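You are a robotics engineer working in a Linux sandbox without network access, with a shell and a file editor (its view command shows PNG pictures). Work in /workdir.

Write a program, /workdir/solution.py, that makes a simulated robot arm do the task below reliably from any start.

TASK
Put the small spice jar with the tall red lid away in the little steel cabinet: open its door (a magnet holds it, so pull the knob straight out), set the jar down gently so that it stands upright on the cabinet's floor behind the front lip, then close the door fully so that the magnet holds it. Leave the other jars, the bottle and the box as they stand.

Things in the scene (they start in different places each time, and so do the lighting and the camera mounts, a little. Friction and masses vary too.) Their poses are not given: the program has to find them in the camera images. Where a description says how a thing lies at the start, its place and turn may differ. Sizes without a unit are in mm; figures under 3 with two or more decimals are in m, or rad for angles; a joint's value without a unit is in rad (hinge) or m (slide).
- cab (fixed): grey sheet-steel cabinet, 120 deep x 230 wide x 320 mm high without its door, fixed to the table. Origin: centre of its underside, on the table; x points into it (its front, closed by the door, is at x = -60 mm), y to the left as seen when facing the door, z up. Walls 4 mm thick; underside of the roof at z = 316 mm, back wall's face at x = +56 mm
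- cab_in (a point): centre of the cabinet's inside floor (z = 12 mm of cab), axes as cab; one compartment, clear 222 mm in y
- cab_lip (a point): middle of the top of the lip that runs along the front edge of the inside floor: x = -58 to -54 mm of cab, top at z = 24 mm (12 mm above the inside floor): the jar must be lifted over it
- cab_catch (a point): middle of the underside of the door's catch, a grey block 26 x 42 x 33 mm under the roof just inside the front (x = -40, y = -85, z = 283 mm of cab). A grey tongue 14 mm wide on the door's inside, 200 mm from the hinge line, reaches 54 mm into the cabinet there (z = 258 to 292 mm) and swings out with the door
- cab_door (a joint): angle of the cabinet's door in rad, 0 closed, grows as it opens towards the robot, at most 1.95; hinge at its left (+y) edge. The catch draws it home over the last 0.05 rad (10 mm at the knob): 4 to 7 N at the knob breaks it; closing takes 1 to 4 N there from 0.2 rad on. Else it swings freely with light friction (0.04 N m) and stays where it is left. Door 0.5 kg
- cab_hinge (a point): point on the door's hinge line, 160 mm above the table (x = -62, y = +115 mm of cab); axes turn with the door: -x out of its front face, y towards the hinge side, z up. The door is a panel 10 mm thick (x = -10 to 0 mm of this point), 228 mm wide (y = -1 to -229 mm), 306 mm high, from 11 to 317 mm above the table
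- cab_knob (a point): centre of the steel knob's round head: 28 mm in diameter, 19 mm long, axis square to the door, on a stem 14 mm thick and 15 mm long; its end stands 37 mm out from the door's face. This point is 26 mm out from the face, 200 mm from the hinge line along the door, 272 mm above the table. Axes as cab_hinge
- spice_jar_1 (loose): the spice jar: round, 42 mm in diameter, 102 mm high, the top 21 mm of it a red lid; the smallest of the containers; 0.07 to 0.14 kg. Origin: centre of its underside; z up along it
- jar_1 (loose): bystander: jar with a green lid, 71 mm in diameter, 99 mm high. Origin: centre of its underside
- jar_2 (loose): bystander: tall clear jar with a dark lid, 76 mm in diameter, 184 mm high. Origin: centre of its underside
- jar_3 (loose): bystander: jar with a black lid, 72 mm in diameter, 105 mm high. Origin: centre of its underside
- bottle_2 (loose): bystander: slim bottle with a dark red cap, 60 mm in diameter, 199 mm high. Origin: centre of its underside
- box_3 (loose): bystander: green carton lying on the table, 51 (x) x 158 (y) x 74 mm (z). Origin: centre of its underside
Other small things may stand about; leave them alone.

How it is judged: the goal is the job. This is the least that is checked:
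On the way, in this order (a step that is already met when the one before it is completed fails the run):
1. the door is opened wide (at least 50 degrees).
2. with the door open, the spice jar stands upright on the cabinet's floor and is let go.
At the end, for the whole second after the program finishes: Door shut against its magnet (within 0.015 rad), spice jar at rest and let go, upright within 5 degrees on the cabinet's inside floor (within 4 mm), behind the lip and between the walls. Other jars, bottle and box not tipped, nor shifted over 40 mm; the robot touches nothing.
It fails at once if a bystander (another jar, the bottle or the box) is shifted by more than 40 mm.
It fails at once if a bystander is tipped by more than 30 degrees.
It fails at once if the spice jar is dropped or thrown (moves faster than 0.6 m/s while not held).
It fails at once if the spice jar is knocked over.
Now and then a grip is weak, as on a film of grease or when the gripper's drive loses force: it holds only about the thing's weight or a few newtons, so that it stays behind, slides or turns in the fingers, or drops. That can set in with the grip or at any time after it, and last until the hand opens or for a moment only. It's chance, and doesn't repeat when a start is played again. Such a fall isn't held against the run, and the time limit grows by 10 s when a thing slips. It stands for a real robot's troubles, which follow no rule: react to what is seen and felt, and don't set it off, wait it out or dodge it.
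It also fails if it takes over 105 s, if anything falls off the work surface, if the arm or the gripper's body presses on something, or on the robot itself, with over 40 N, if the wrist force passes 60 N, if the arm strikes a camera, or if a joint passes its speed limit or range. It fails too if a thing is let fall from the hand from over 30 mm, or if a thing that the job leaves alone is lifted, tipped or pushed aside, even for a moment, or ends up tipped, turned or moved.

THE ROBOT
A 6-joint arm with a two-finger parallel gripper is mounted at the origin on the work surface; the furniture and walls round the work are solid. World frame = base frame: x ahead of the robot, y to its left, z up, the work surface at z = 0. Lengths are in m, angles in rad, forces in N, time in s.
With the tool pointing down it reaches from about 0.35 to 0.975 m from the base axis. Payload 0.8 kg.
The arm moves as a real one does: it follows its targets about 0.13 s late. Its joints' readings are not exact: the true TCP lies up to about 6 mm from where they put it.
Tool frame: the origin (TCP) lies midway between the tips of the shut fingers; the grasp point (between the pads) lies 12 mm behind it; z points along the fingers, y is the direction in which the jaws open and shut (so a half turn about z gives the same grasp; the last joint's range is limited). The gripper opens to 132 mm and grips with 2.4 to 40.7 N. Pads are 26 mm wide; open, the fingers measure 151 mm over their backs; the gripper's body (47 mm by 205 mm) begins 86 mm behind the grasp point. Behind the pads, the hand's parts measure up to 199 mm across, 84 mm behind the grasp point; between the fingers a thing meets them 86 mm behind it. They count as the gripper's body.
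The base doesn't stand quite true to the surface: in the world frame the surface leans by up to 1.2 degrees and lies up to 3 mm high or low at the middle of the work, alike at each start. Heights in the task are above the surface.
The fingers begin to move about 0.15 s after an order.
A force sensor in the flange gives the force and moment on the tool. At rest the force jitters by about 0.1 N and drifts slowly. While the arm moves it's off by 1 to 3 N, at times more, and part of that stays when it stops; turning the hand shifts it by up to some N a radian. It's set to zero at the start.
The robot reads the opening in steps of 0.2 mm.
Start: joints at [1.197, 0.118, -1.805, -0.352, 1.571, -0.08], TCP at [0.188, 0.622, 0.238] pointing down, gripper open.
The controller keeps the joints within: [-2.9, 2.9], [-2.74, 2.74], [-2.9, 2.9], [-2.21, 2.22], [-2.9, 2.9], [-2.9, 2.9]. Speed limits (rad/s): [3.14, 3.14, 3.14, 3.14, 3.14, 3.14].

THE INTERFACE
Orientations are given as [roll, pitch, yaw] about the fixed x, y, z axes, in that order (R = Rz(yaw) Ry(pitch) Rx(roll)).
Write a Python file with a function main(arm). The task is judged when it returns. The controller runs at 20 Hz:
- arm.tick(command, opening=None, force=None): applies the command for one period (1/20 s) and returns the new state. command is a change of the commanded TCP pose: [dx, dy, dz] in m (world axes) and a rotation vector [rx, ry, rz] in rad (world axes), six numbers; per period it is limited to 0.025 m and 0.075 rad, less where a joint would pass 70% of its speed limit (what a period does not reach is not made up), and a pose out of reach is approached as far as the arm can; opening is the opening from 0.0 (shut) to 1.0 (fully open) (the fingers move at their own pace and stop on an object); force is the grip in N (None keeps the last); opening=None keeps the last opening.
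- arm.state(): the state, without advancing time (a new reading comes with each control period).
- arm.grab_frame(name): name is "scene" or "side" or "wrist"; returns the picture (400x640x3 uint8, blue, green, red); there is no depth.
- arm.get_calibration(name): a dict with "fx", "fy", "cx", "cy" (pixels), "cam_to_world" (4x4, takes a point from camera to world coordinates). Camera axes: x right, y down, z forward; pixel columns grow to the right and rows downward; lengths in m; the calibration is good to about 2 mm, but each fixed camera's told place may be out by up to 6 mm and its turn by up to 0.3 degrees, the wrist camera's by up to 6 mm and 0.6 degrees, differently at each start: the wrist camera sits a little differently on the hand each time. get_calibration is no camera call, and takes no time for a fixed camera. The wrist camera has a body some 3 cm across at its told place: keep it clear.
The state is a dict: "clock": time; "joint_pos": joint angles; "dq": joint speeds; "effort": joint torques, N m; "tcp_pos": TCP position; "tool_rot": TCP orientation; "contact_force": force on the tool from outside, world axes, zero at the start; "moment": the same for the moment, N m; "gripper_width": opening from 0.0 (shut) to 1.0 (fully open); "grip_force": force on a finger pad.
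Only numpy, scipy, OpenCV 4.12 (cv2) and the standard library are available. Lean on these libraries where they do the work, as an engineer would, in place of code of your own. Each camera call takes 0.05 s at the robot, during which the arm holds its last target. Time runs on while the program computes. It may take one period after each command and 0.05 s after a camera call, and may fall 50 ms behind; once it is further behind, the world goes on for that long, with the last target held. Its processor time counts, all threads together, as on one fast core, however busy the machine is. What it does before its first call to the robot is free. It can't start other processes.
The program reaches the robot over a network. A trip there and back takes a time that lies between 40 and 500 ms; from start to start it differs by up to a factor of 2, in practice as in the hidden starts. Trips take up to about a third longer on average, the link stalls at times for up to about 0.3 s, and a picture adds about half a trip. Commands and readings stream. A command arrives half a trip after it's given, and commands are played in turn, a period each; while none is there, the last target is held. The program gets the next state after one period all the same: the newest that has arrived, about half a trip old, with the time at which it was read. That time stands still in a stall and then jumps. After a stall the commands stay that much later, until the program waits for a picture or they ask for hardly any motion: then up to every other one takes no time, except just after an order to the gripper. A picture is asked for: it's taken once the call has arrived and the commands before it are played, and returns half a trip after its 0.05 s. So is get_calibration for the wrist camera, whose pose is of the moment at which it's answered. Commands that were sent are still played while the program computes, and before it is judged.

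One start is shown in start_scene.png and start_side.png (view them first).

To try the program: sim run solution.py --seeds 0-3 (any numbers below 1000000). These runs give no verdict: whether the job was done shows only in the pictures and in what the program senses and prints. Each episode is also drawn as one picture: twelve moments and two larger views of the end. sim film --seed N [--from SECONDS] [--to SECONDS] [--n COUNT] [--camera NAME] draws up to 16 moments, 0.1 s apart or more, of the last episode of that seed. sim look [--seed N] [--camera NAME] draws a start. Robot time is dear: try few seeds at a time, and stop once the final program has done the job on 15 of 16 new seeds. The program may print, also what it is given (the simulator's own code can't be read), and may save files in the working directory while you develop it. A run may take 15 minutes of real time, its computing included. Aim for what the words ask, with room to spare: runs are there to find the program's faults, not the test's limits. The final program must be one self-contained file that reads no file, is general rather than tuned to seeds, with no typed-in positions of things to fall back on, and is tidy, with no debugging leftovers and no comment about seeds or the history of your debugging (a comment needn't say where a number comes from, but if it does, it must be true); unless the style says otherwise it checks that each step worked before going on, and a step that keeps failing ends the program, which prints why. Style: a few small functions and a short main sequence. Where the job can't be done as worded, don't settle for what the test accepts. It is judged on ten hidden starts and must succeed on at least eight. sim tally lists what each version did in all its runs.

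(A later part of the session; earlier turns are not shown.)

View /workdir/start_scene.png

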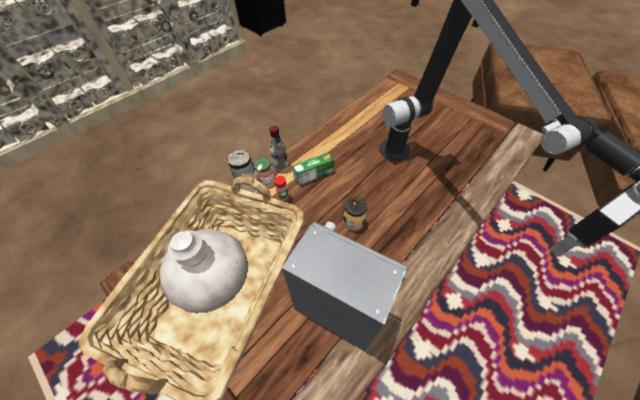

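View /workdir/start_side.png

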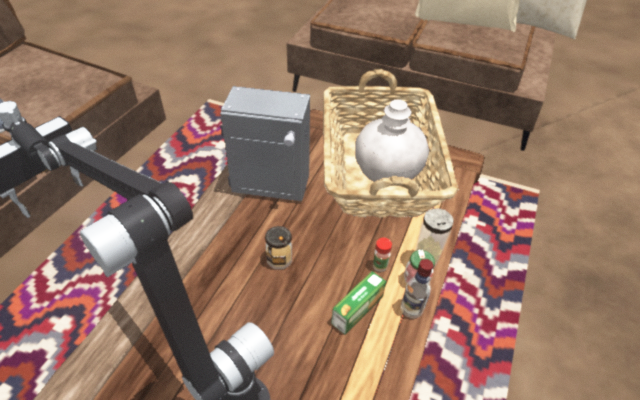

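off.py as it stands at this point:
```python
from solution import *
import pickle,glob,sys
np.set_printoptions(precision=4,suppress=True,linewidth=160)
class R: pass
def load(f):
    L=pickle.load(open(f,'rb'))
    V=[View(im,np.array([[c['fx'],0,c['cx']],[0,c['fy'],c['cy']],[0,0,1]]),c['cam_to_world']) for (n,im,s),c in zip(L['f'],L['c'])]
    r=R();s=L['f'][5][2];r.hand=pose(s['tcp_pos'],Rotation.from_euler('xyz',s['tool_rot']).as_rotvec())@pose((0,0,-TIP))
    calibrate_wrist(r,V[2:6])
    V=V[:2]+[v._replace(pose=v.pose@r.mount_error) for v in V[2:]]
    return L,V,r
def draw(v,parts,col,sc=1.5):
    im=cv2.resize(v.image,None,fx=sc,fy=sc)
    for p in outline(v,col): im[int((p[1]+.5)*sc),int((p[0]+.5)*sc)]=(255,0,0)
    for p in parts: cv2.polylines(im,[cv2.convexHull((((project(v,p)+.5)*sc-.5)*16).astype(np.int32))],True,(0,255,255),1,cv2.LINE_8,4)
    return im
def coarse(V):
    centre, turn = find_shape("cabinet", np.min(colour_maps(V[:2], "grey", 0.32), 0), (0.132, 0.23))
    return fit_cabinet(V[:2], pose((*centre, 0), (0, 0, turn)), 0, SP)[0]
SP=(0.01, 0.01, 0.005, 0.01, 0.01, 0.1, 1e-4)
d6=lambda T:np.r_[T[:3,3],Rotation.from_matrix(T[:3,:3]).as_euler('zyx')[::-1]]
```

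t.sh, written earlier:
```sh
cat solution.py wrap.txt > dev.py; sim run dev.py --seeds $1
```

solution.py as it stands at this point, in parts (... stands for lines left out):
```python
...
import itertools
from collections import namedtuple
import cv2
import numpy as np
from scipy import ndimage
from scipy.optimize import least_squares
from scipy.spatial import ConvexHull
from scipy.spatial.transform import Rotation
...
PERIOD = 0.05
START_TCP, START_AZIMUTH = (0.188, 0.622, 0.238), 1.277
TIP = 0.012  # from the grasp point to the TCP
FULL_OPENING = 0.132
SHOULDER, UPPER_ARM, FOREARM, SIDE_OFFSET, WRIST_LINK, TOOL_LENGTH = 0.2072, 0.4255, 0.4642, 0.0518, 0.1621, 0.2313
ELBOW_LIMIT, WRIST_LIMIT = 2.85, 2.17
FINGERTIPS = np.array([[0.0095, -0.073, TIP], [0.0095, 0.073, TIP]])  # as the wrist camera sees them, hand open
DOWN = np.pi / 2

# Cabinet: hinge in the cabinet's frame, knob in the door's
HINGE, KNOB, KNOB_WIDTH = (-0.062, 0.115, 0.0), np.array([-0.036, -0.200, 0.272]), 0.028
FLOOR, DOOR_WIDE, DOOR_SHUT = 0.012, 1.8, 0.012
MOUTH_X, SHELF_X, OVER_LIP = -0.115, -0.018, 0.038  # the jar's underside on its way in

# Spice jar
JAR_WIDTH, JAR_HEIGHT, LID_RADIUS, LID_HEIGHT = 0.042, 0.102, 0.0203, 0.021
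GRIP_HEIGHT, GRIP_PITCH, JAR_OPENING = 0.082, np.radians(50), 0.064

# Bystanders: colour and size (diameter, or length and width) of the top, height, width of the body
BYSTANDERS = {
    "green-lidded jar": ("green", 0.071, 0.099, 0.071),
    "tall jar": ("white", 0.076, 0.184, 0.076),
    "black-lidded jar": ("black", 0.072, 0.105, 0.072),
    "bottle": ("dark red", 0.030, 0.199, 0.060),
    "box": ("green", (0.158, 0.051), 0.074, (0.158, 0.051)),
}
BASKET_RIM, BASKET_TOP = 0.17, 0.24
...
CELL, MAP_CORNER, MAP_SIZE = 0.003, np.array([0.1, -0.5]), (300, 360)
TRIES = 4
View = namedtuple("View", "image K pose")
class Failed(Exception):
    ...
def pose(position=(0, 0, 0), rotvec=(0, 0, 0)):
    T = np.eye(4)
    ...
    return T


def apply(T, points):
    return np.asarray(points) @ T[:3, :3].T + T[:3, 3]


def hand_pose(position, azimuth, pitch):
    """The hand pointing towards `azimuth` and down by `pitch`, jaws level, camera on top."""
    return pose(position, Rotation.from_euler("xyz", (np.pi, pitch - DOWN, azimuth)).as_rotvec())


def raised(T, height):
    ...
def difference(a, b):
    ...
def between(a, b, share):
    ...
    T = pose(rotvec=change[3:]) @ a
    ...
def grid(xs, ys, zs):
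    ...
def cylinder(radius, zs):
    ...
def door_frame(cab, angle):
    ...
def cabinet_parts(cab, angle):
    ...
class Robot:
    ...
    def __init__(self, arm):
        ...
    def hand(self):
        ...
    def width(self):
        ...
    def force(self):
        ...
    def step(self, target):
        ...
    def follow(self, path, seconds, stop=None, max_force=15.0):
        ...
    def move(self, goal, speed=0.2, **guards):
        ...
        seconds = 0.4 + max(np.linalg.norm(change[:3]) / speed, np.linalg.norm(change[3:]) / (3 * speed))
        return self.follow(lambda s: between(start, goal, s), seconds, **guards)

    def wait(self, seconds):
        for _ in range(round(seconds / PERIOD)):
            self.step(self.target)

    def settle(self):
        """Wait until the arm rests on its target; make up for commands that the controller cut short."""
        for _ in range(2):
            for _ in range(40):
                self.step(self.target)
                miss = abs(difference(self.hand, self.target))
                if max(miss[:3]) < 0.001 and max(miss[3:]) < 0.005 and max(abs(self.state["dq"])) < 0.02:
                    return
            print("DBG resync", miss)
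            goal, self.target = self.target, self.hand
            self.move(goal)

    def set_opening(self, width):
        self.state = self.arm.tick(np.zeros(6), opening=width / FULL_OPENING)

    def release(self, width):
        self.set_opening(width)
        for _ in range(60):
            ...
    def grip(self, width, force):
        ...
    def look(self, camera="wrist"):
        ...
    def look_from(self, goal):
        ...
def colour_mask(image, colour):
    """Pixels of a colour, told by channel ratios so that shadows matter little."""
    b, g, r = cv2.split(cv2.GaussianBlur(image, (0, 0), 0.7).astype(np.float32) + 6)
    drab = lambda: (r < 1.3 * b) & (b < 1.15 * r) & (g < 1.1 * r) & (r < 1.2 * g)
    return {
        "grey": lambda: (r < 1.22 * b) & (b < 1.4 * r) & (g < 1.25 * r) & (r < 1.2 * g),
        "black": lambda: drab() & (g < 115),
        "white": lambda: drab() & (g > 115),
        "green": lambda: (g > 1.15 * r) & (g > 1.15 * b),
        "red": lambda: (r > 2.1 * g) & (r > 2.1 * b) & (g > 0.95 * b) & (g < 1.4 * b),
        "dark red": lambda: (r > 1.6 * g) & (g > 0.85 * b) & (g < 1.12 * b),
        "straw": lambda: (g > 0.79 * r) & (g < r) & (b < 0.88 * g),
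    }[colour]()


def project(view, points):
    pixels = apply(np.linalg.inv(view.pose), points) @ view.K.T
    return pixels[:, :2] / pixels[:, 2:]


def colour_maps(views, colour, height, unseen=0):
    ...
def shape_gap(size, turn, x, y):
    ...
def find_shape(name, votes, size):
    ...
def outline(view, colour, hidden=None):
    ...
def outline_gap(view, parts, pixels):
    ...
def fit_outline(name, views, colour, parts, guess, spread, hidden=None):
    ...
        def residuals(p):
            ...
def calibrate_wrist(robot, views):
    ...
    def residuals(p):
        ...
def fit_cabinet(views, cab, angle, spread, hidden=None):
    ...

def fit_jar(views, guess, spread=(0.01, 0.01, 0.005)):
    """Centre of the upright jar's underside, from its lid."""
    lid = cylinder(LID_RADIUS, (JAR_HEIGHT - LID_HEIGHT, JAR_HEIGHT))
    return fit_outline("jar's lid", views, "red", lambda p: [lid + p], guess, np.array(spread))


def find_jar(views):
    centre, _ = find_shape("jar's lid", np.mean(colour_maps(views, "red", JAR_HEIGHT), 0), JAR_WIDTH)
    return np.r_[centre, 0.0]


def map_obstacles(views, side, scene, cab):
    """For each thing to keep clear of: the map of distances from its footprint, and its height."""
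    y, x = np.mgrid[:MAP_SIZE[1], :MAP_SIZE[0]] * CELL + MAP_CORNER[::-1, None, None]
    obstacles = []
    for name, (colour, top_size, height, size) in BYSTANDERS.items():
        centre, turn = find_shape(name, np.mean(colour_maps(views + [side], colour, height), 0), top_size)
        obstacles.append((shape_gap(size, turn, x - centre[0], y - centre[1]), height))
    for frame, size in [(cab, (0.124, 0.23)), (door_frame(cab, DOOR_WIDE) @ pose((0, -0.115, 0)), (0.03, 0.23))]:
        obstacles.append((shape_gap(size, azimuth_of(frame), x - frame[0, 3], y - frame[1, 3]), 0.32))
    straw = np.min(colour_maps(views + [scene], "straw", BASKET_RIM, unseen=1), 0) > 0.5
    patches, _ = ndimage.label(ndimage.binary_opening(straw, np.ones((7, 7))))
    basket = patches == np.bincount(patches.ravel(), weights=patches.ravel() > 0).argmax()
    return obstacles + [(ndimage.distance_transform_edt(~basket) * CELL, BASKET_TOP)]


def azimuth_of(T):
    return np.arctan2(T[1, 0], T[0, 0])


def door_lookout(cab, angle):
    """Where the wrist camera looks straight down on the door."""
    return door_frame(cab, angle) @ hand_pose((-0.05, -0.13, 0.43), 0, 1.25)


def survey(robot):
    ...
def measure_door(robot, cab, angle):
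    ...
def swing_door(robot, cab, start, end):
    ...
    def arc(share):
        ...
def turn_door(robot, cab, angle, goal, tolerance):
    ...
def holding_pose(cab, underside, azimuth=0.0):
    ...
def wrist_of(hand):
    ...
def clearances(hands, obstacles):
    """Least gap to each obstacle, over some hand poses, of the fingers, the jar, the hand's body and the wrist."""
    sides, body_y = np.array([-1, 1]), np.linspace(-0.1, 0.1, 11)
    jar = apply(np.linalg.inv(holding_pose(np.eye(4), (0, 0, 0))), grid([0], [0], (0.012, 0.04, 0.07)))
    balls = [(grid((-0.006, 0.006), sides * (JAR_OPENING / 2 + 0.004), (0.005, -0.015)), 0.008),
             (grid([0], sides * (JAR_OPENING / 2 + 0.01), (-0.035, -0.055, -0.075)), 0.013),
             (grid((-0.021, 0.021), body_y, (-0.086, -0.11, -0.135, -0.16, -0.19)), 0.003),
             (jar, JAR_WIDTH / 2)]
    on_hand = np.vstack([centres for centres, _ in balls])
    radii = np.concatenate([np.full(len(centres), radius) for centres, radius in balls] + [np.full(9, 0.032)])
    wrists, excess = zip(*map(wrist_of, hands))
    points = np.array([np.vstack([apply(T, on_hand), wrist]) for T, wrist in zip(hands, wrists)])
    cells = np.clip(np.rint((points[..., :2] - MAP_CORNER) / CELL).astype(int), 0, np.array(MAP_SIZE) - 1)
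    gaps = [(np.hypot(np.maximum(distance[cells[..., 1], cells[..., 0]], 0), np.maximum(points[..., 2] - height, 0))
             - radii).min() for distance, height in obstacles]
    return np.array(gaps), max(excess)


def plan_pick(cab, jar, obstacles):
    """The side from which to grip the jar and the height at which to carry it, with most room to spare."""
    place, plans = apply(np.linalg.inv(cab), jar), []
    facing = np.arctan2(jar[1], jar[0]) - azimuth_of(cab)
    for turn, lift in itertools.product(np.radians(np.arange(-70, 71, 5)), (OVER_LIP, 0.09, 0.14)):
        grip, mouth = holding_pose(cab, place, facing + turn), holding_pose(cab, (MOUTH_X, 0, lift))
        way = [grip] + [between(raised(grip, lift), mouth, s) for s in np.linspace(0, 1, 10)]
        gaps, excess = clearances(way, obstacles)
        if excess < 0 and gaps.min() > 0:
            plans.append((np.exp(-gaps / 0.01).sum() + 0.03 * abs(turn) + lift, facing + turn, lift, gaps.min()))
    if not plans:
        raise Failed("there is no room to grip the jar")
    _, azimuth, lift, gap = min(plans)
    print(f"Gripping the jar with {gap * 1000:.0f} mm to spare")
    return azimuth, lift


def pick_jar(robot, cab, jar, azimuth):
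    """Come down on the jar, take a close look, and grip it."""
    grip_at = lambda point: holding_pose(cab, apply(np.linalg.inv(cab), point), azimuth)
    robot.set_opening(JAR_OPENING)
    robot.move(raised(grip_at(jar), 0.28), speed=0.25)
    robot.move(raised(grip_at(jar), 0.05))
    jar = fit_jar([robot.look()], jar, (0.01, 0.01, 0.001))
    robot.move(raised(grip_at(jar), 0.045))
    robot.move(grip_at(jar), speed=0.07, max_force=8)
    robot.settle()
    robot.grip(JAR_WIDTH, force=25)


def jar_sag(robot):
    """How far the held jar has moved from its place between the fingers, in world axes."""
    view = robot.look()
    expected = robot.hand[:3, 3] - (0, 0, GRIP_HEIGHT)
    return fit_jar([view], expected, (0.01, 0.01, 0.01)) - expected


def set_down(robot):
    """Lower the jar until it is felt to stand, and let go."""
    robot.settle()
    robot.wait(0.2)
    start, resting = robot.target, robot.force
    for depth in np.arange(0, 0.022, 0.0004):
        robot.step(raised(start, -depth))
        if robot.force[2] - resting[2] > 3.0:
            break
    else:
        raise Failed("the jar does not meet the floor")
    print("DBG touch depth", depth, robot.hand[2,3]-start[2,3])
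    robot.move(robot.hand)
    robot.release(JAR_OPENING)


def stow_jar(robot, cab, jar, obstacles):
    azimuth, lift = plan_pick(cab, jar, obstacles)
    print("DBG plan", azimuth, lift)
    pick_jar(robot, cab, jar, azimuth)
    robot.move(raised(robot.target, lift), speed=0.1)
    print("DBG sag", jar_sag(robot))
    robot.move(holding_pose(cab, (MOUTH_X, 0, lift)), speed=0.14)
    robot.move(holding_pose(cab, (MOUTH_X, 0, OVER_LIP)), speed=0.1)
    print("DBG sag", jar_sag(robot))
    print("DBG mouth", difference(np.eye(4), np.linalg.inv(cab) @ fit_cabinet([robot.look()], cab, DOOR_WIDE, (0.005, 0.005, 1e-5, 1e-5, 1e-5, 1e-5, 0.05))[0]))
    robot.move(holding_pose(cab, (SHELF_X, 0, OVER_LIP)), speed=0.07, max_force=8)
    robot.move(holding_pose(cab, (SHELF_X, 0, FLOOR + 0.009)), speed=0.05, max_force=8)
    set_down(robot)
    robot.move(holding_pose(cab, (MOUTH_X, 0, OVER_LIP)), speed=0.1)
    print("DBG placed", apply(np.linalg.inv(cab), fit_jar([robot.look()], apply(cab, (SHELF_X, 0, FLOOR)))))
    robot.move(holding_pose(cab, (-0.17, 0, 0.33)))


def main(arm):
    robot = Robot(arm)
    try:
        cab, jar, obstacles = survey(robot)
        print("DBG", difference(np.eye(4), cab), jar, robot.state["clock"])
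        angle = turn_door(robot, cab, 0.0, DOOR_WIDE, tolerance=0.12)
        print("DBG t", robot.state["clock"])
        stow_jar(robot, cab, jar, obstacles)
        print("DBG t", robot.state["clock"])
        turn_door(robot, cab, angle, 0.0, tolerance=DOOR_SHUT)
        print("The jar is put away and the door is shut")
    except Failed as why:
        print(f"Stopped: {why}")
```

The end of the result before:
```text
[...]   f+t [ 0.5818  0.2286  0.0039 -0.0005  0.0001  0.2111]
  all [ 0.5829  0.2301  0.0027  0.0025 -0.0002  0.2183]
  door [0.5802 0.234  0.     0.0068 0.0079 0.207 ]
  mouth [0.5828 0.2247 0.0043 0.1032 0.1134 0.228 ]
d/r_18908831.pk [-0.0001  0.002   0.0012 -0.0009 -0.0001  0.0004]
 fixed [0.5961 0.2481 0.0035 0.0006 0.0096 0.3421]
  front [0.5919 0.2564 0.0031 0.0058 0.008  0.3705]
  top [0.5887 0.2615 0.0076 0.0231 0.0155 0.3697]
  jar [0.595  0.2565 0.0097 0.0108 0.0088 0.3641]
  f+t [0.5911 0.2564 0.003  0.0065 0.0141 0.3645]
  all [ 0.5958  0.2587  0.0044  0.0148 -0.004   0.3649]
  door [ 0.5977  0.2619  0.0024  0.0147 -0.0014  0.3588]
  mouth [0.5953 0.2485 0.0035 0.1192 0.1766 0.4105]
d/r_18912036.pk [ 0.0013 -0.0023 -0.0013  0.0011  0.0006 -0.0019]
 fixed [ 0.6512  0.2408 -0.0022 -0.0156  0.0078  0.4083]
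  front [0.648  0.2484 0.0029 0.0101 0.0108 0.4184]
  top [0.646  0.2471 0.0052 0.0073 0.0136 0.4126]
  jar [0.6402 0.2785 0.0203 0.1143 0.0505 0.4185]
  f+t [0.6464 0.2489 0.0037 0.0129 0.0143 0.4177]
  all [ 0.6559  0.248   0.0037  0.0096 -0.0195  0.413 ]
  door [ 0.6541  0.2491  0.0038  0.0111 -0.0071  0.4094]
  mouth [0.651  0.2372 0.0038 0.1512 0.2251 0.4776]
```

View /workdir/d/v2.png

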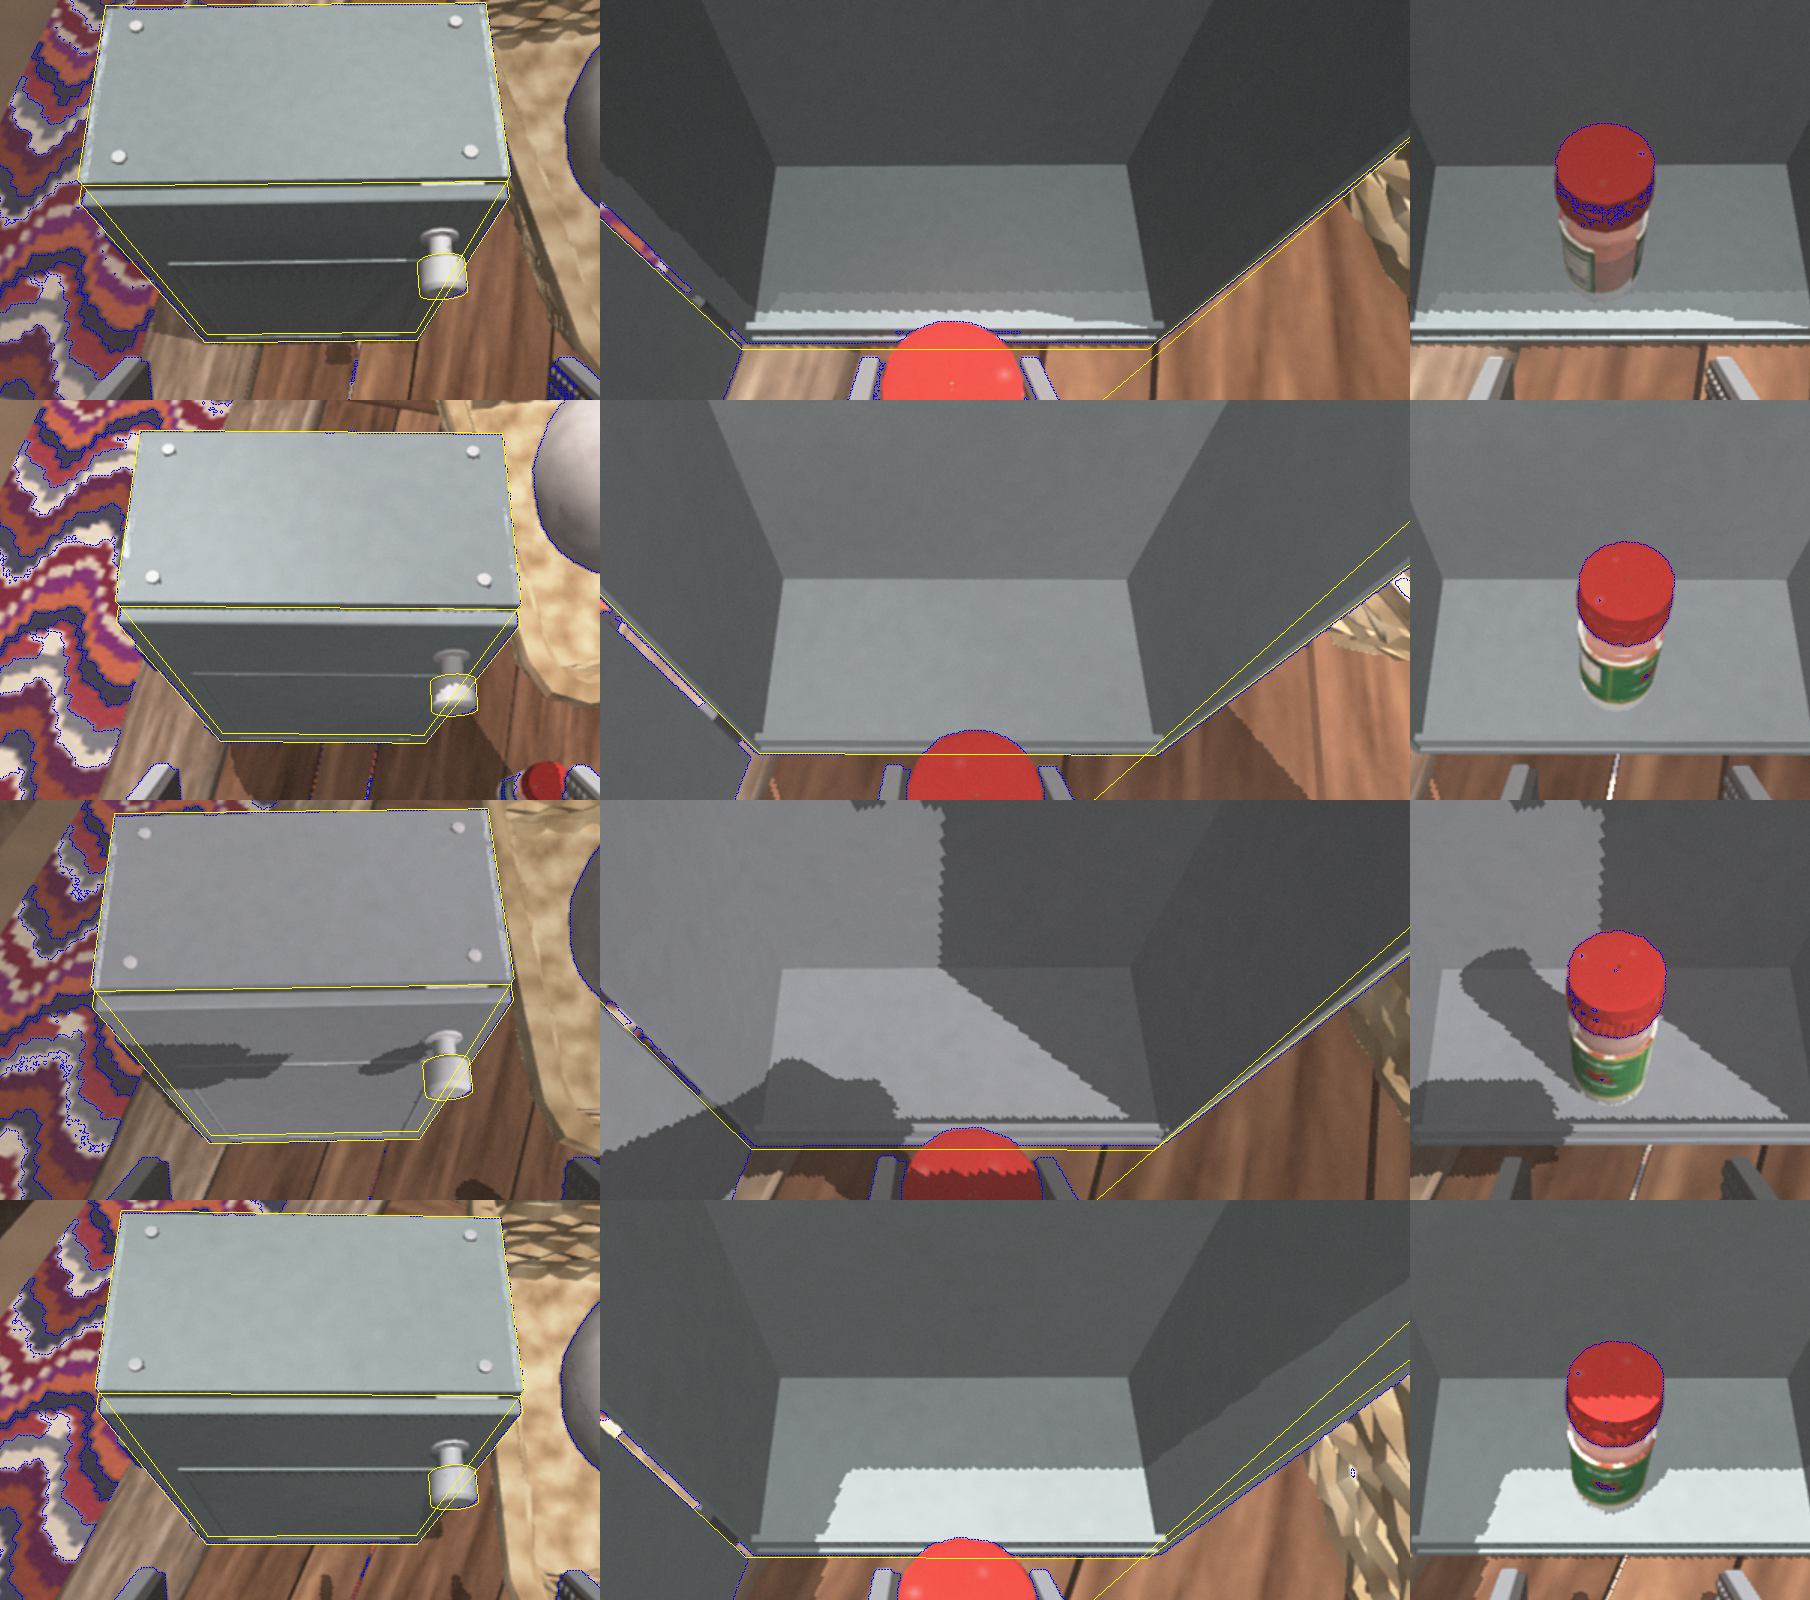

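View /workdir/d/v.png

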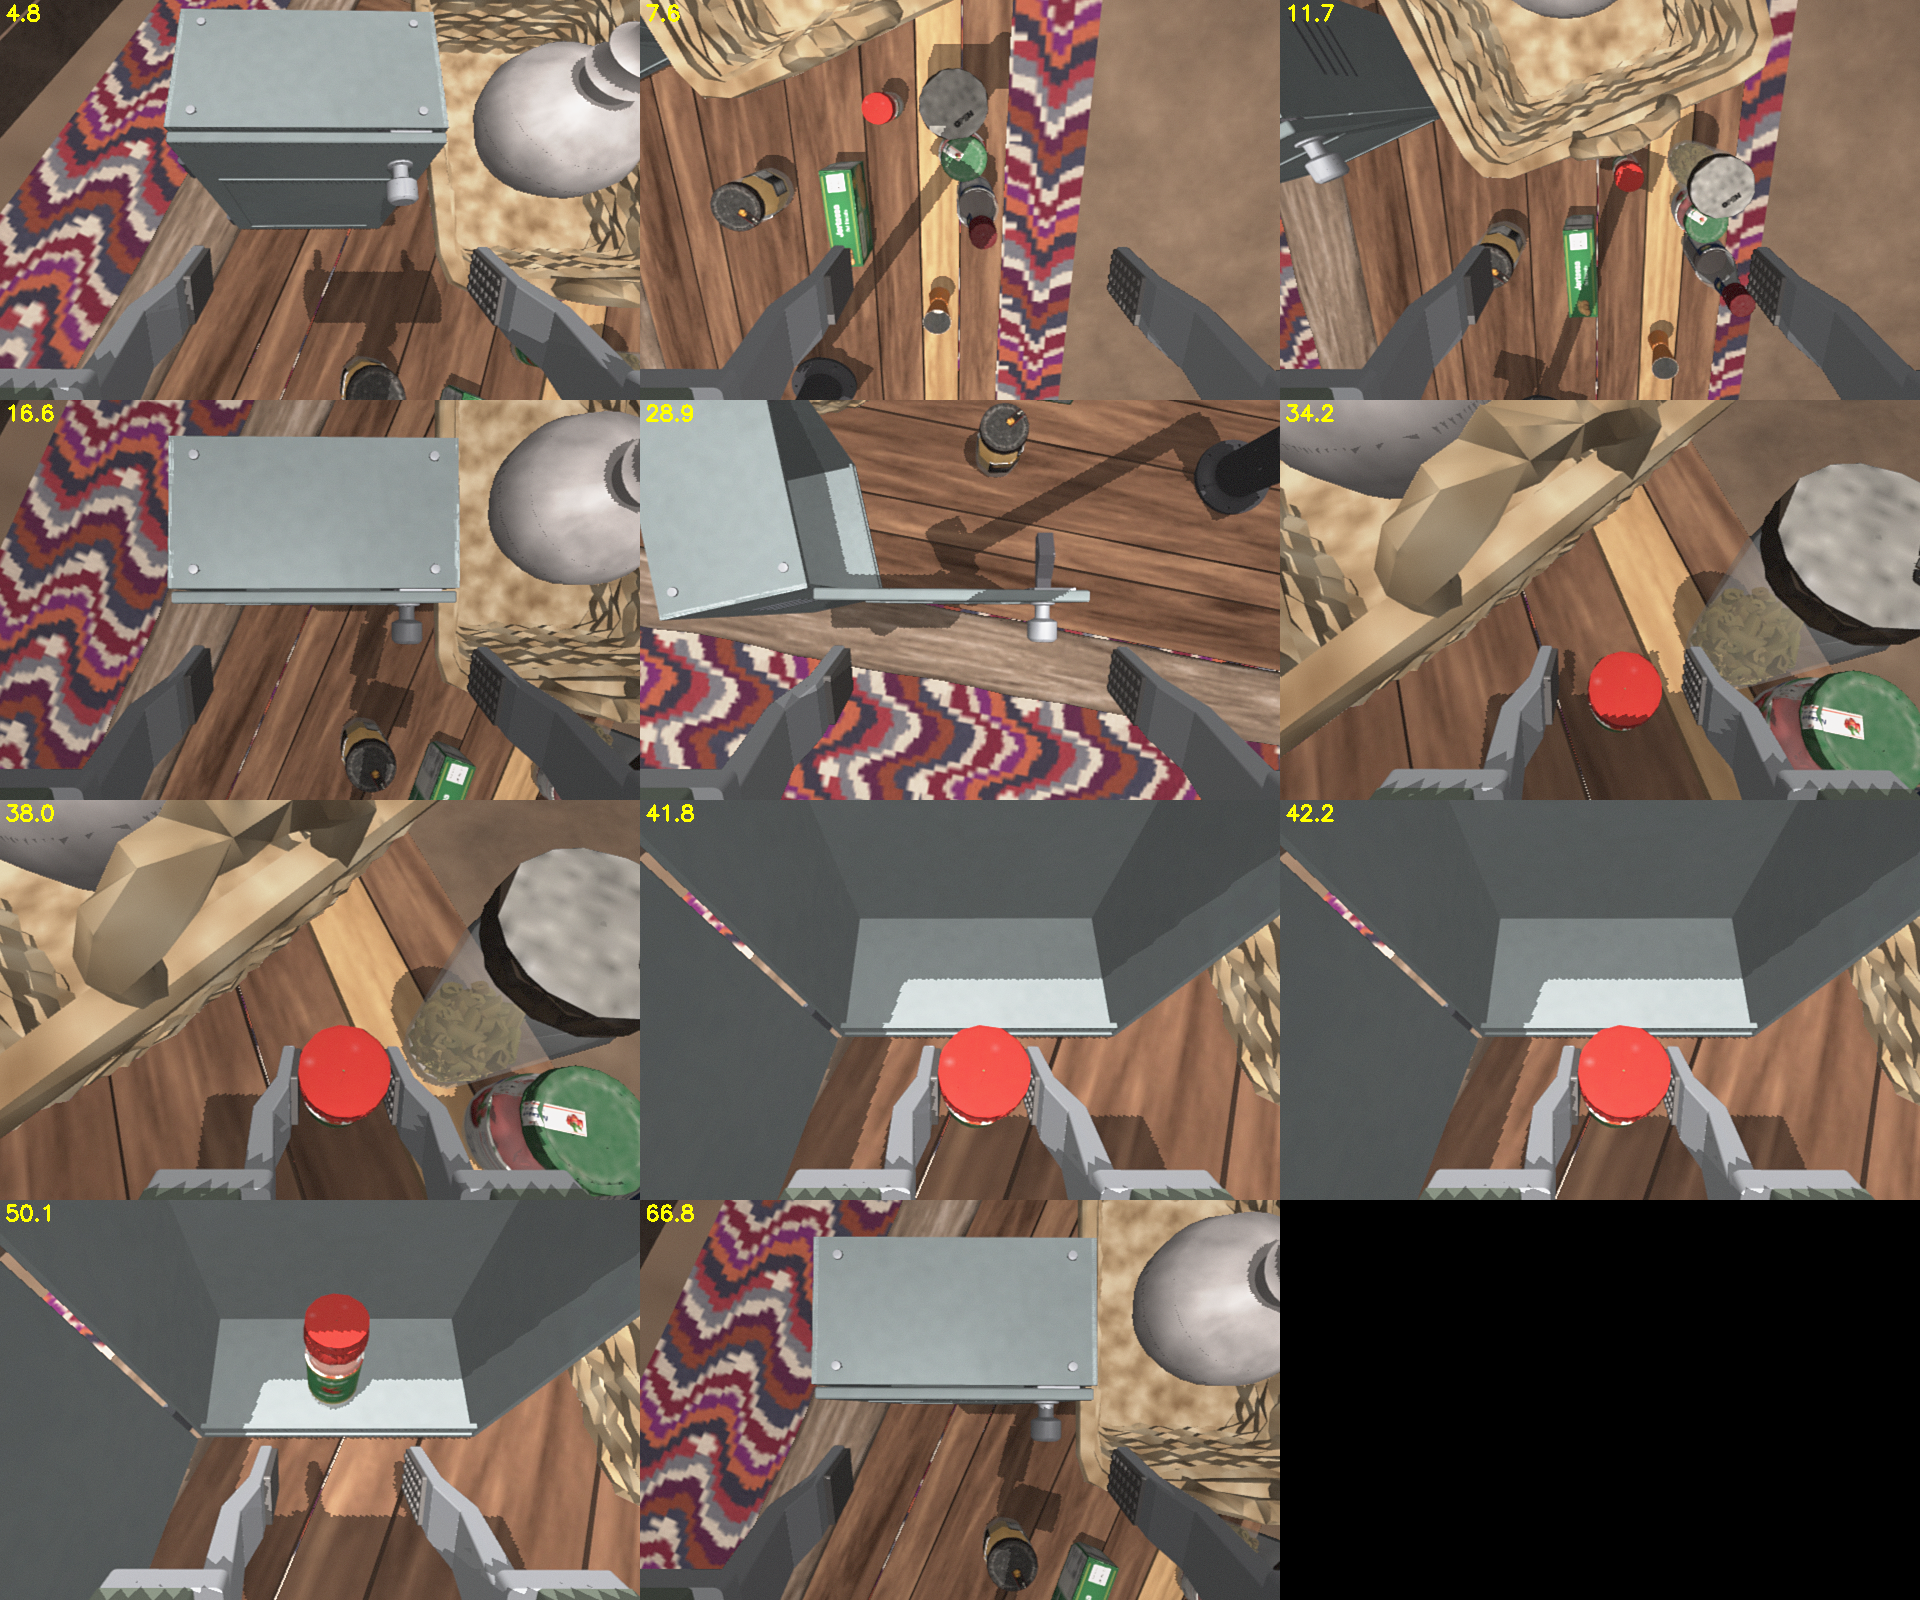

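```bash
cd /workdir; python3 - <<'E'
from off import *
for f in sorted(glob.glob('d/r_189*')):
    L,V,r=load(f);q=np.array([s['joint_pos'] for c,k,s in L['t']]);print(q.min(0),q.max(0))
L,V,r=load('d/r_18902278.pk');im=cv2.GaussianBlur(V[11].image,(0,0),.7)
for v in range(100,180,6):
    p=im[v,328:333].mean(0)+6;print(v,p,p[2]/p[1],p[1]/p[0])
E
python3 - <<'E'
s=open('solution.py').read()
def rep(a,b):
    global s
    assert a in s,a
    s=s.replace(a,b)
a=s.index("    def settle(self):");b=s.index("    def set_opening")
s=s[:a]+'''    def settle(self):
        """Wait until the arm rests; make up for commands that the controller has cut short."""
        for tick in range(40):
            self.step(self.target)
            miss = abs(difference(self.hand, self.target))
            if max(abs(self.state["dq"])) < 0.02 and max(miss[:3]) < (0.001 if tick < 16 else 0.005) and max(miss[3:]) < 0.02:
                return
        goal, self.target = self.target, self.hand
        self.move(goal)
        self.wait(0.6)

'''+s[b:]
rep("FLOOR, DOOR_WIDE, DOOR_SHUT = 0.012, 1.8, 0.012","FLOOR, DOOR_WIDE = 0.012, 1.87")
rep('''"black": lambda: drab() & (g < 115),
        "white": lambda: drab() & (g > 115),''','''"black": lambda: drab() & (g < 120),
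        "white": lambda: drab() & (g > 95),''')
rep('''(r > 2.1 * g) & (r > 2.1 * b) & (g > 0.95 * b) & (g < 1.4 * b)''','''(r > 1.95 * g) & (r > 1.95 * b) & (g < 1.35 * b)''')
rep('''    for frame, size in [(cab, (0.124, 0.23)), (door_frame(cab, DOOR_WIDE) @ pose((0, -0.115, 0)), (0.03, 0.23))]:
''','''    door = door_frame(cab, DOOR_WIDE)
    panel, tongue = door @ pose((-0.005, -0.115, 0)), door @ pose((0.027, -0.2, 0))
    for frame, size in [(cab, (0.12, 0.23)), (panel, (0.01, 0.23)), (tongue, (0.054, 0.014))]:
''')
rep('''    return obstacles + [(ndimage.distance_transform_edt(~basket) * CELL, BASKET_TOP)]''','''    distance = ndimage.distance_transform_edt(~basket) - ndimage.distance_transform_edt(basket)
    return obstacles + [(distance * CELL, BASKET_TOP)]''')
rep('''    gaps = [(np.hypot(np.maximum(distance[cells[..., 1], cells[..., 0]], 0), np.maximum(points[..., 2] - height, 0))
             - radii).min() for distance, height in obstacles]
    return''','''    gaps = []
    for distance, height in obstacles:
        beside, above = distance[cells[..., 1], cells[..., 0]], points[..., 2] - height
        gaps.append((np.where((beside > 0) & (above > 0), np.hypot(beside, above), np.maximum(beside, above)) - radii).min())
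    return''')
rep('''        if excess < 0 and gaps.min() > 0:
            plans.append((np.exp(-gaps / 0.01).sum() + 0.03 * abs(turn) + lift, facing + turn, lift, gaps.min()))''','''        if excess < 0 and gaps[:-1].min() > 0:  # the basket's outline is generous, so it only adds to the cost
            plans.append((np.exp(-gaps / 0.01).sum() + 0.03 * abs(turn) + 3 * lift, facing + turn, lift, gaps.min()))''')
rep('''    """For each thing to keep clear of: the map''','''    """For each thing to keep clear of, the basket last: the map''')
s=s[:s.index("def pick_jar")]+'''def pick_jar(robot, cab, jar, azimuth):
    """Come down on the jar, take a close look, and grip it."""
    grip_at = lambda point: holding_pose(cab, in_frame(cab, point), azimuth)
    robot.set_opening(JAR_OPENING)
    robot.move(raised(grip_at(jar), 0.28), speed=0.25)
    robot.move(raised(grip_at(jar), 0.05), max_force=8)
    jar = fit_jar([robot.look()], jar, (0.01, 0.01, 0.001))
    robot.move(raised(grip_at(jar), 0.045))
    robot.move(grip_at(jar), speed=0.07, max_force=8)
    robot.settle()
    robot.grip(JAR_WIDTH, JAR_FORCE)


def holds_jar(robot):
    return abs(robot.width - JAR_WIDTH) < 0.005


def jar_shift(robot):
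    """How far the jar is seen to have moved from its place between the fingers."""
    view = robot.look()
    expected = robot.hand[:3, 3] - (0, 0, GRIP_HEIGHT)
    return fit_jar([view], expected, (0.01, 0.01, 0.01)) - expected


def carry_jar(robot, goal, speed):
    """Move with the jar, and check by feel and by sight that it stays in the grip."""
    loose = lambda: not holds_jar(robot) or robot.state["grip_force"] < JAR_FORCE / 2
    if not robot.move(goal, speed, stop=loose, max_force=8) or np.linalg.norm(jar_shift(robot)) > 0.008:
        raise Failed("the jar slips in the grip")


def set_down(robot, height):
    """Lower the jar until it is felt to stand, and let go; `height` is the hand's above its standing pose."""
    try:
        sag = max(-jar_shift(robot)[2], 0)
    except Failed:
        sag = height
    lowest = raised(robot.target, -height - 0.012)
    robot.move(raised(robot.target, -max(height - sag - 0.007, 0)), speed=0.06, max_force=8)
    robot.settle()
    resting = robot.force
    while robot.force[2] - resting[2] < 2.5 and robot.target[2, 3] > lowest[2, 3]:
        robot.step(raised(robot.target, -0.0004))
    robot.move(robot.hand)
    robot.release(JAR_OPENING)


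def inside(cab, point):
    x, y, _ = in_frame(cab, point)
    return x > MOUTH_X + 0.01 and abs(y) < 0.11


def let_go(robot, cab, obstacles):
    """After a mishap: stand the jar on what is below, where there is room, and open the hand."""
    robot.settle()
    if holds_jar(robot):
        x, y, height = in_frame(cab, robot.target[:3, 3]) - (0, 0, GRIP_HEIGHT)
        if x > SHELF_X - 0.012 and inside(cab, robot.target[:3, 3]):
            height -= FLOOR
        elif height > 0.015 and clearances([raised(robot.target, -height)], obstacles)[0].min() < 0:
            robot.move(holding_pose(cab, (MOUTH_X, 0, height)), speed=0.1)
        set_down(robot, height)
    robot.release(JAR_OPENING)


def jar_is_stowed(robot, cab):
    """Draw the hand out of the cabinet and see whether the jar stands on its floor."""
    mouth = holding_pose(cab, (MOUTH_X, 0, OVER_LIP))
    robot.move(mouth, speed=0.1)
    view = robot.look()
    try:
        x, y, z = in_frame(cab, fit_jar([view], find_jar([view], FLOOR)))
    except Failed:
        return False
    print(f"The jar stands at x = {x * 1000:.0f}, y = {y * 1000:.0f}, z = {z * 1000:.0f} mm of the cabinet")
    return abs(x) < 0.035 and abs(y) < 0.09 and abs(z - FLOOR) < 0.015


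def find_jar_again(robot, cab):
    """Look for the jar from above the place where the hand has left it."""
    x, y, _ = robot.target[:3, 3]
    robot.move(raised(robot.target, 0.4 - robot.target[2, 3]), speed=0.25)
    views = [robot.look_from(hand_pose((x - 0.03, y + aside, 0.4), 0, 1.3)) for aside in (0.02, -0.08)]
    jar = fit_jar(views, find_jar(views))
    if abs(in_frame(cab, jar)[2]) > 0.015:
        raise Failed("the jar no longer stands upright on the table")
    return jar


def stow_jar(robot, cab, jar, obstacles):
    for _ in range(TRIES):
        azimuth, lift = plan_pick(cab, jar, obstacles)
        try:
            pick_jar(robot, cab, jar, azimuth)
            carry_jar(robot, raised(robot.target, lift), speed=0.08)
            carry_jar(robot, holding_pose(cab, (MOUTH_X, 0, lift)), speed=0.1)
            if lift > OVER_LIP:
                carry_jar(robot, holding_pose(cab, (MOUTH_X, 0, OVER_LIP)), speed=0.1)
            robot.move(holding_pose(cab, (SHELF_X, 0, OVER_LIP)), speed=0.07, max_force=8)
            set_down(robot, OVER_LIP - FLOOR)
        except Failed as why:
            print(f"With the jar: {why}")
            let_go(robot, cab, obstacles)
        if inside(cab, robot.target[:3, 3]) and jar_is_stowed(robot, cab):
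            robot.move(holding_pose(cab, (MOUTH_X - 0.01, -0.02, 0.32)))
            return
        jar = find_jar_again(robot, cab)
    raise Failed("the jar could not be put into the cabinet")


def main(arm):
    robot = Robot(arm)
    try:
        cab, jar, obstacles = survey(robot)
        angle = turn_door(robot, cab, 0.0, DOOR_WIDE, tolerance=0.06)
        stow_jar(robot, cab, jar, obstacles)
        turn_door(robot, cab, angle, 0.0, tolerance=0.012)
        print("The jar is put away and the door is shut")
    except Failed as why:
        print(f"Stopped: {why}")
'''
rep('''def find_jar(views):
    centre, _ = find_shape("jar's lid", np.mean(colour_maps(views, "red", JAR_HEIGHT), 0), JAR_WIDTH)
    return np.r_[centre, 0.0]''','''def find_jar(views, floor=0.0):
    centre, _ = find_shape("jar's lid", np.mean(colour_maps(views, "red", floor + JAR_HEIGHT), 0), JAR_WIDTH)
    return np.r_[centre, floor]''')
rep("GRIP_HEIGHT, GRIP_PITCH, JAR_OPENING = 0.082, np.radians(50), 0.064","GRIP_HEIGHT, GRIP_PITCH, JAR_OPENING, JAR_FORCE = 0.082, np.radians(50), 0.064, 25")
rep('''def azimuth_of(T):
    return np.arctan2(T[1, 0], T[0, 0])


''','')
rep('''def hand_pose(''','''def in_frame(T, points):
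    return apply(np.linalg.inv(T), points)


def azimuth_of(T):
    return np.arctan2(T[1, 0], T[0, 0])


def hand_pose(''')
rep("apply(np.linalg.inv(view.pose), points)","in_frame(view.pose, points)")
rep("apply(np.linalg.inv(holding_pose(np.eye(4), (0, 0, 0))), grid","in_frame(holding_pose(np.eye(4), (0, 0, 0)), grid")
rep("apply(np.linalg.inv(cab), jar)","in_frame(cab, jar)")
open('solution.py','w').write(s)
w=open('wrap.txt').read()
w=w.replace("    try: _main","""    g=globals()
    def spy(n,f):
        o=g[n]
        def h(*a,**k):
            r=o(*a,**k);print('  ',n,'%.1f'%arm.state()['clock'],f(r));return r
        g[n]=h
    spy('jar_shift',lambda r:(r*1000).round(1));spy('plan_pick',lambda r:np.array(r));spy('survey',lambda r:(difference(np.eye(4),r[0]),r[1]))
    try: _main""")
open('wrap.txt','w').write(w)
E
sh t.sh 100-107
```

```text
[-0.5154 -0.5974 -2.5537 -1.8103  0.9915 -0.51  ] [ 1.2001  0.5353 -1.3532  0.3402  1.6421  2.3661]
[-0.4065 -0.7354 -2.6216 -2.0602  1.0806 -0.403 ] [ 1.2001  0.4532 -1.5048  0.3447  1.6381  2.4094]
[-0.5024 -0.7026 -2.5997 -1.9195  1.0667 -0.5033] [ 1.2001  0.4456 -1.5049  0.3147  1.7096  2.2533]
[-0.6063 -0.5405 -2.5095 -1.9621  1.1405 -0.608 ] [ 1.2001  0.5152 -1.5048  0.2569  1.7659  2.1151]
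100 [ 54.8  59.  164. ] 2.7796610169491527 1.0766423357664234
106 [ 54.4  60.6 161.6] 2.6666666666666665 1.1139705882352942
112 [ 54.8  58.8 165.4] 2.8129251700680276 1.072992700729927
118 [ 56.8  61.  166.2] 2.724590163934426 1.073943661971831
124 [ 59.8  63.8 167. ] 2.6175548589341693 1.0668896321070234
130 [ 57.8  61.2 169.6] 2.7712418300653594 1.0588235294117647
136 [ 51.6  54.  134.8] 2.4962962962962965 1.0465116279069766
142 [ 50.   52.4 108.6] 2.0725190839694654 1.048
148 [ 49.2  51.8 107.8] 2.081081081081081 1.0528455284552845
154 [ 65.6  70.6 118. ] 1.671388101983003 1.076219512195122
160 [116.  129.  176.4] 1.3674418604651164 1.1120689655172413
166 [ 92.2 103.  139.2] 1.3514563106796116 1.1171366594360086
172 [ 94.2 106.2 154.8] 1.457627118644068 1.127388535031847
178 [ 90.4  98.2 124.4] 1.2668024439918535 1.0862831858407078
seed 100: ran (68.04 s, 0.99 s of it while the program computed)
  peaks (forces smoothed over 0.04 s; joint_speed as a share of its limit): {'wrist_N': 14.27, 'joint_speed': 0.66}
  printed:
       survey 13.6 (array([0.6123, 0.3083, 0.003 , 0.0135, 0.0082, 0.2139]), array([ 0.5356, -0.1488,  0.0055]))
    The door stands at 1.877 rad
    Gripping the jar with 17 mm to spare
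       plan_pick 26.4 [-0.3104  0.038 ]
       jar_shift 36.0 [-1.2  1.3 -1.6]
       jar_shift 41.2 [-1.9  1.5 -1.2]
       jar_shift 43.5 [-0.5  1.  -3.9]
    The jar stands at x = -14, y = -2, z = 6 mm of the cabinet
    The door stands at 0.000 rad
    The jar is put away and the door is shut
    d/r_19220679.pk
seed 101: ran (72.78 s, 1.03 s of it while the program computed)
  peaks (forces smoothed over 0.04 s; joint_speed as a share of its limit): {'wrist_N': 14.99, 'joint_speed': 0.72}
  printed:
       survey 14.8 (array([ 0.6291,  0.2775,  0.0039, -0.0017,  0.0091,  0.3836]), array([ 0.5362, -0.1598,  0.0055]))
    The door stands at 1.872 rad
    Gripping the jar with 13 mm to spare
       plan_pick 27.6 [-0.3242  0.14  ]
       jar_shift 38.5 [-0.7  1.  -1.1]
       jar_shift 43.4 [-1.3  1.3 -1.8]
       jar_shift 45.7 [-1.5  0.6 -2.5]
       jar_shift 48.1 [-0.8  0.8 -2.9]
    The jar stands at x = -15, y = 0, z = 7 mm of the cabinet
    The door stands at -0.003 rad
    The jar is put away and the door is shut
    d/r_19220306.pk
seed 102: ran (67.31 s, 0.98 s of it while the program computed)
  peaks (forces smoothed over 0.04 s; joint_speed as a share of its limit): {'wrist_N': 14.98, 'joint_speed': 0.59}
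  printed:
       survey 13.8 (array([ 0.6049,  0.2544,  0.0035, -0.0019,  0.008 ,  0.2929]), array([ 0.4977, -0.0975,  0.0035]))
    The door stands at 1.857 rad
    Gripping the jar with 15 mm to spare
       plan_pick 26.6 [-0.8355  0.038 ]
       jar_shift 35.9 [-0.4  0.6 -0.9]
       jar_shift 40.2 [-0.4  0.9 -2.3]
       jar_shift 42.6 [ 0.1  0.4 -2.7]
    The jar stands at x = -15, y = -0, z = 7 mm of the cabinet
    The door stands at -0.000 rad
    The jar is put away and the door is shut
    d/r_19222240.pk
seed 103: ran (65.48 s, 1.02 s of it while the program computed)
  peaks (forces smoothed over 0.04 s; joint_speed as a share of its limit): {'wrist_N': 19.46, 'joint_speed': 0.71}
  printed:
       survey 13.1 (array([0.5962, 0.2316, 0.0048, 0.0127, 0.0162, 0.4603]), array([ 0.5494, -0.104 ,  0.0033]))
    The door stands at 1.874 rad
    Gripping the jar with 15 mm to spare
       plan_pick 25.6 [-0.473  0.038]
       jar_shift 34.6 [-2.   1.1 -1.6]
       jar_shift 38.4 [-2.2  1.1 -1.1]
       jar_shift 40.7 [-1.3  0.3 -3.8]
    The jar stands at x = -10, y = -0, z = 1 mm of the cabinet
    The door stands at -0.003 rad
    The jar is put away and the door is shut
    d/r_19233587.pk
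seed 104: ran (66.92 s, 1.02 s of it while the program computed)
  peaks (forces smoothed over 0.04 s; joint_speed as a share of its limit): {'wrist_N': 16.37, 'joint_speed': 0.6}
  printed:
       survey 13.1 (array([0.6446, 0.2956, 0.0039, 0.0021, 0.0089, 0.2431]), array([ 0.498 , -0.0319, -0.0004]))
    The door stands at 1.879 rad
    Gripping the jar with 14 mm to spare
       plan_pick 26.0 [-0.656  0.038]
       jar_shift 35.2 [-0.5  1.8 -0.9]
       jar_shift 39.2 [-1.3  2.2 -0.5]
       jar_shift 41.8 [-0.9  1.3 -2.5]
    The jar stands at x = -14, y = -0, z = 4 mm of the cabinet
    The door stands at -0.001 rad
    The jar is put away and the door is shut
    d/r_19309916.pk
seed 105: ran (69.89 s, 0.93 s of it while the program computed)
  peaks (forces smoothed over 0.04 s; joint_speed as a share of its limit): {'wrist_N': 16.07, 'joint_speed': 0.55}
  printed:
       survey 13.5 (array([0.6202, 0.25  , 0.0045, 0.0066, 0.0038, 0.3579]), array([ 0.4934, -0.1306,  0.0017]))
    The door stands at 1.880 rad
    Gripping the jar with 33 mm to spare
       plan_pick 26.1 [-0.9658  0.14  ]
       jar_shift 36.4 [ 0.   0.2 -1.6]
       jar_shift 40.6 [-0.3  0.5 -2.3]
       jar_shift 42.9 [-0.8 -0.2 -2.6]
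       jar_shift 45.4 [ 0.2 -0.  -3.6]
    The jar stands at x = -15, y = -1, z = 7 mm of the cabinet
    The door stands at -0.001 rad
    The jar is put away and the door is shut
    d/r_19321838.pk
seed 106: ran (46.33 s, 0.91 s of it while the program computed)
  peaks (forces smoothed over 0.04 s; joint_speed as a share of its limit): {'wrist_N': 18.5, 'joint_speed': 0.76}
  printed:
       survey 16.5 (array([0.64  , 0.2778, 0.0031, 0.0142, 0.0094, 0.2799]), array([ 0.2022, -0.4311, -0.0261]))
    The door stands at 1.878 rad
    Gripping the jar with 20 mm to spare
       plan_pick 29.5 [-0.4522  0.14  ]
    With the jar: the jar's lid is not seen where it should be
    Stopped: the jar no longer stands upright on the table
    d/r_19288184.pk
seed 107: ran (65.6 s, 1.05 s of it while the program computed)
  peaks (forces smoothed over 0.04 s; joint_speed as a share of its limit): {'wrist_N': 15.18, 'joint_speed': 0.68}
  printed:
       survey 12.9 (array([0.6505, 0.26  , 0.0049, 0.008 , 0.0025, 0.4278]), array([ 0.5016, -0.0584,  0.0035]))
    The door stands at 1.880 rad
    Gripping the jar with 16 mm to spare
       plan_pick 25.5 [-0.631  0.038]
       jar_shift 34.4 [-0.9  0.3 -1. ]
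       jar_shift 38.3 [-0.8  0.6 -2.3]
       jar_shift 40.7 [-0.3 -0.  -2.7]
    The jar stands at x = -15, y = -1, z = 8 mm of the cabinet
    The door stands at -0.003 rad
    The jar is put away and the door is shut
    d/r_19325595.pk
seed 100 drawn, picture: /workdir/pics/film_18_100.png
seed 101 drawn, picture: /workdir/pics/film_18_101.png
seed 102 drawn, picture: /workdir/pics/film_18_102.png
seed 103 drawn, picture: /workdir/pics/film_18_103.png
seed 104 drawn, picture: /workdir/pics/film_18_104.png
seed 105 drawn, picture: /workdir/pics/film_18_105.png
seed 106 drawn, picture: /workdir/pics/film_18_106.png
seed 107 drawn, picture: /workdir/pics/film_18_107.png
8 run
```

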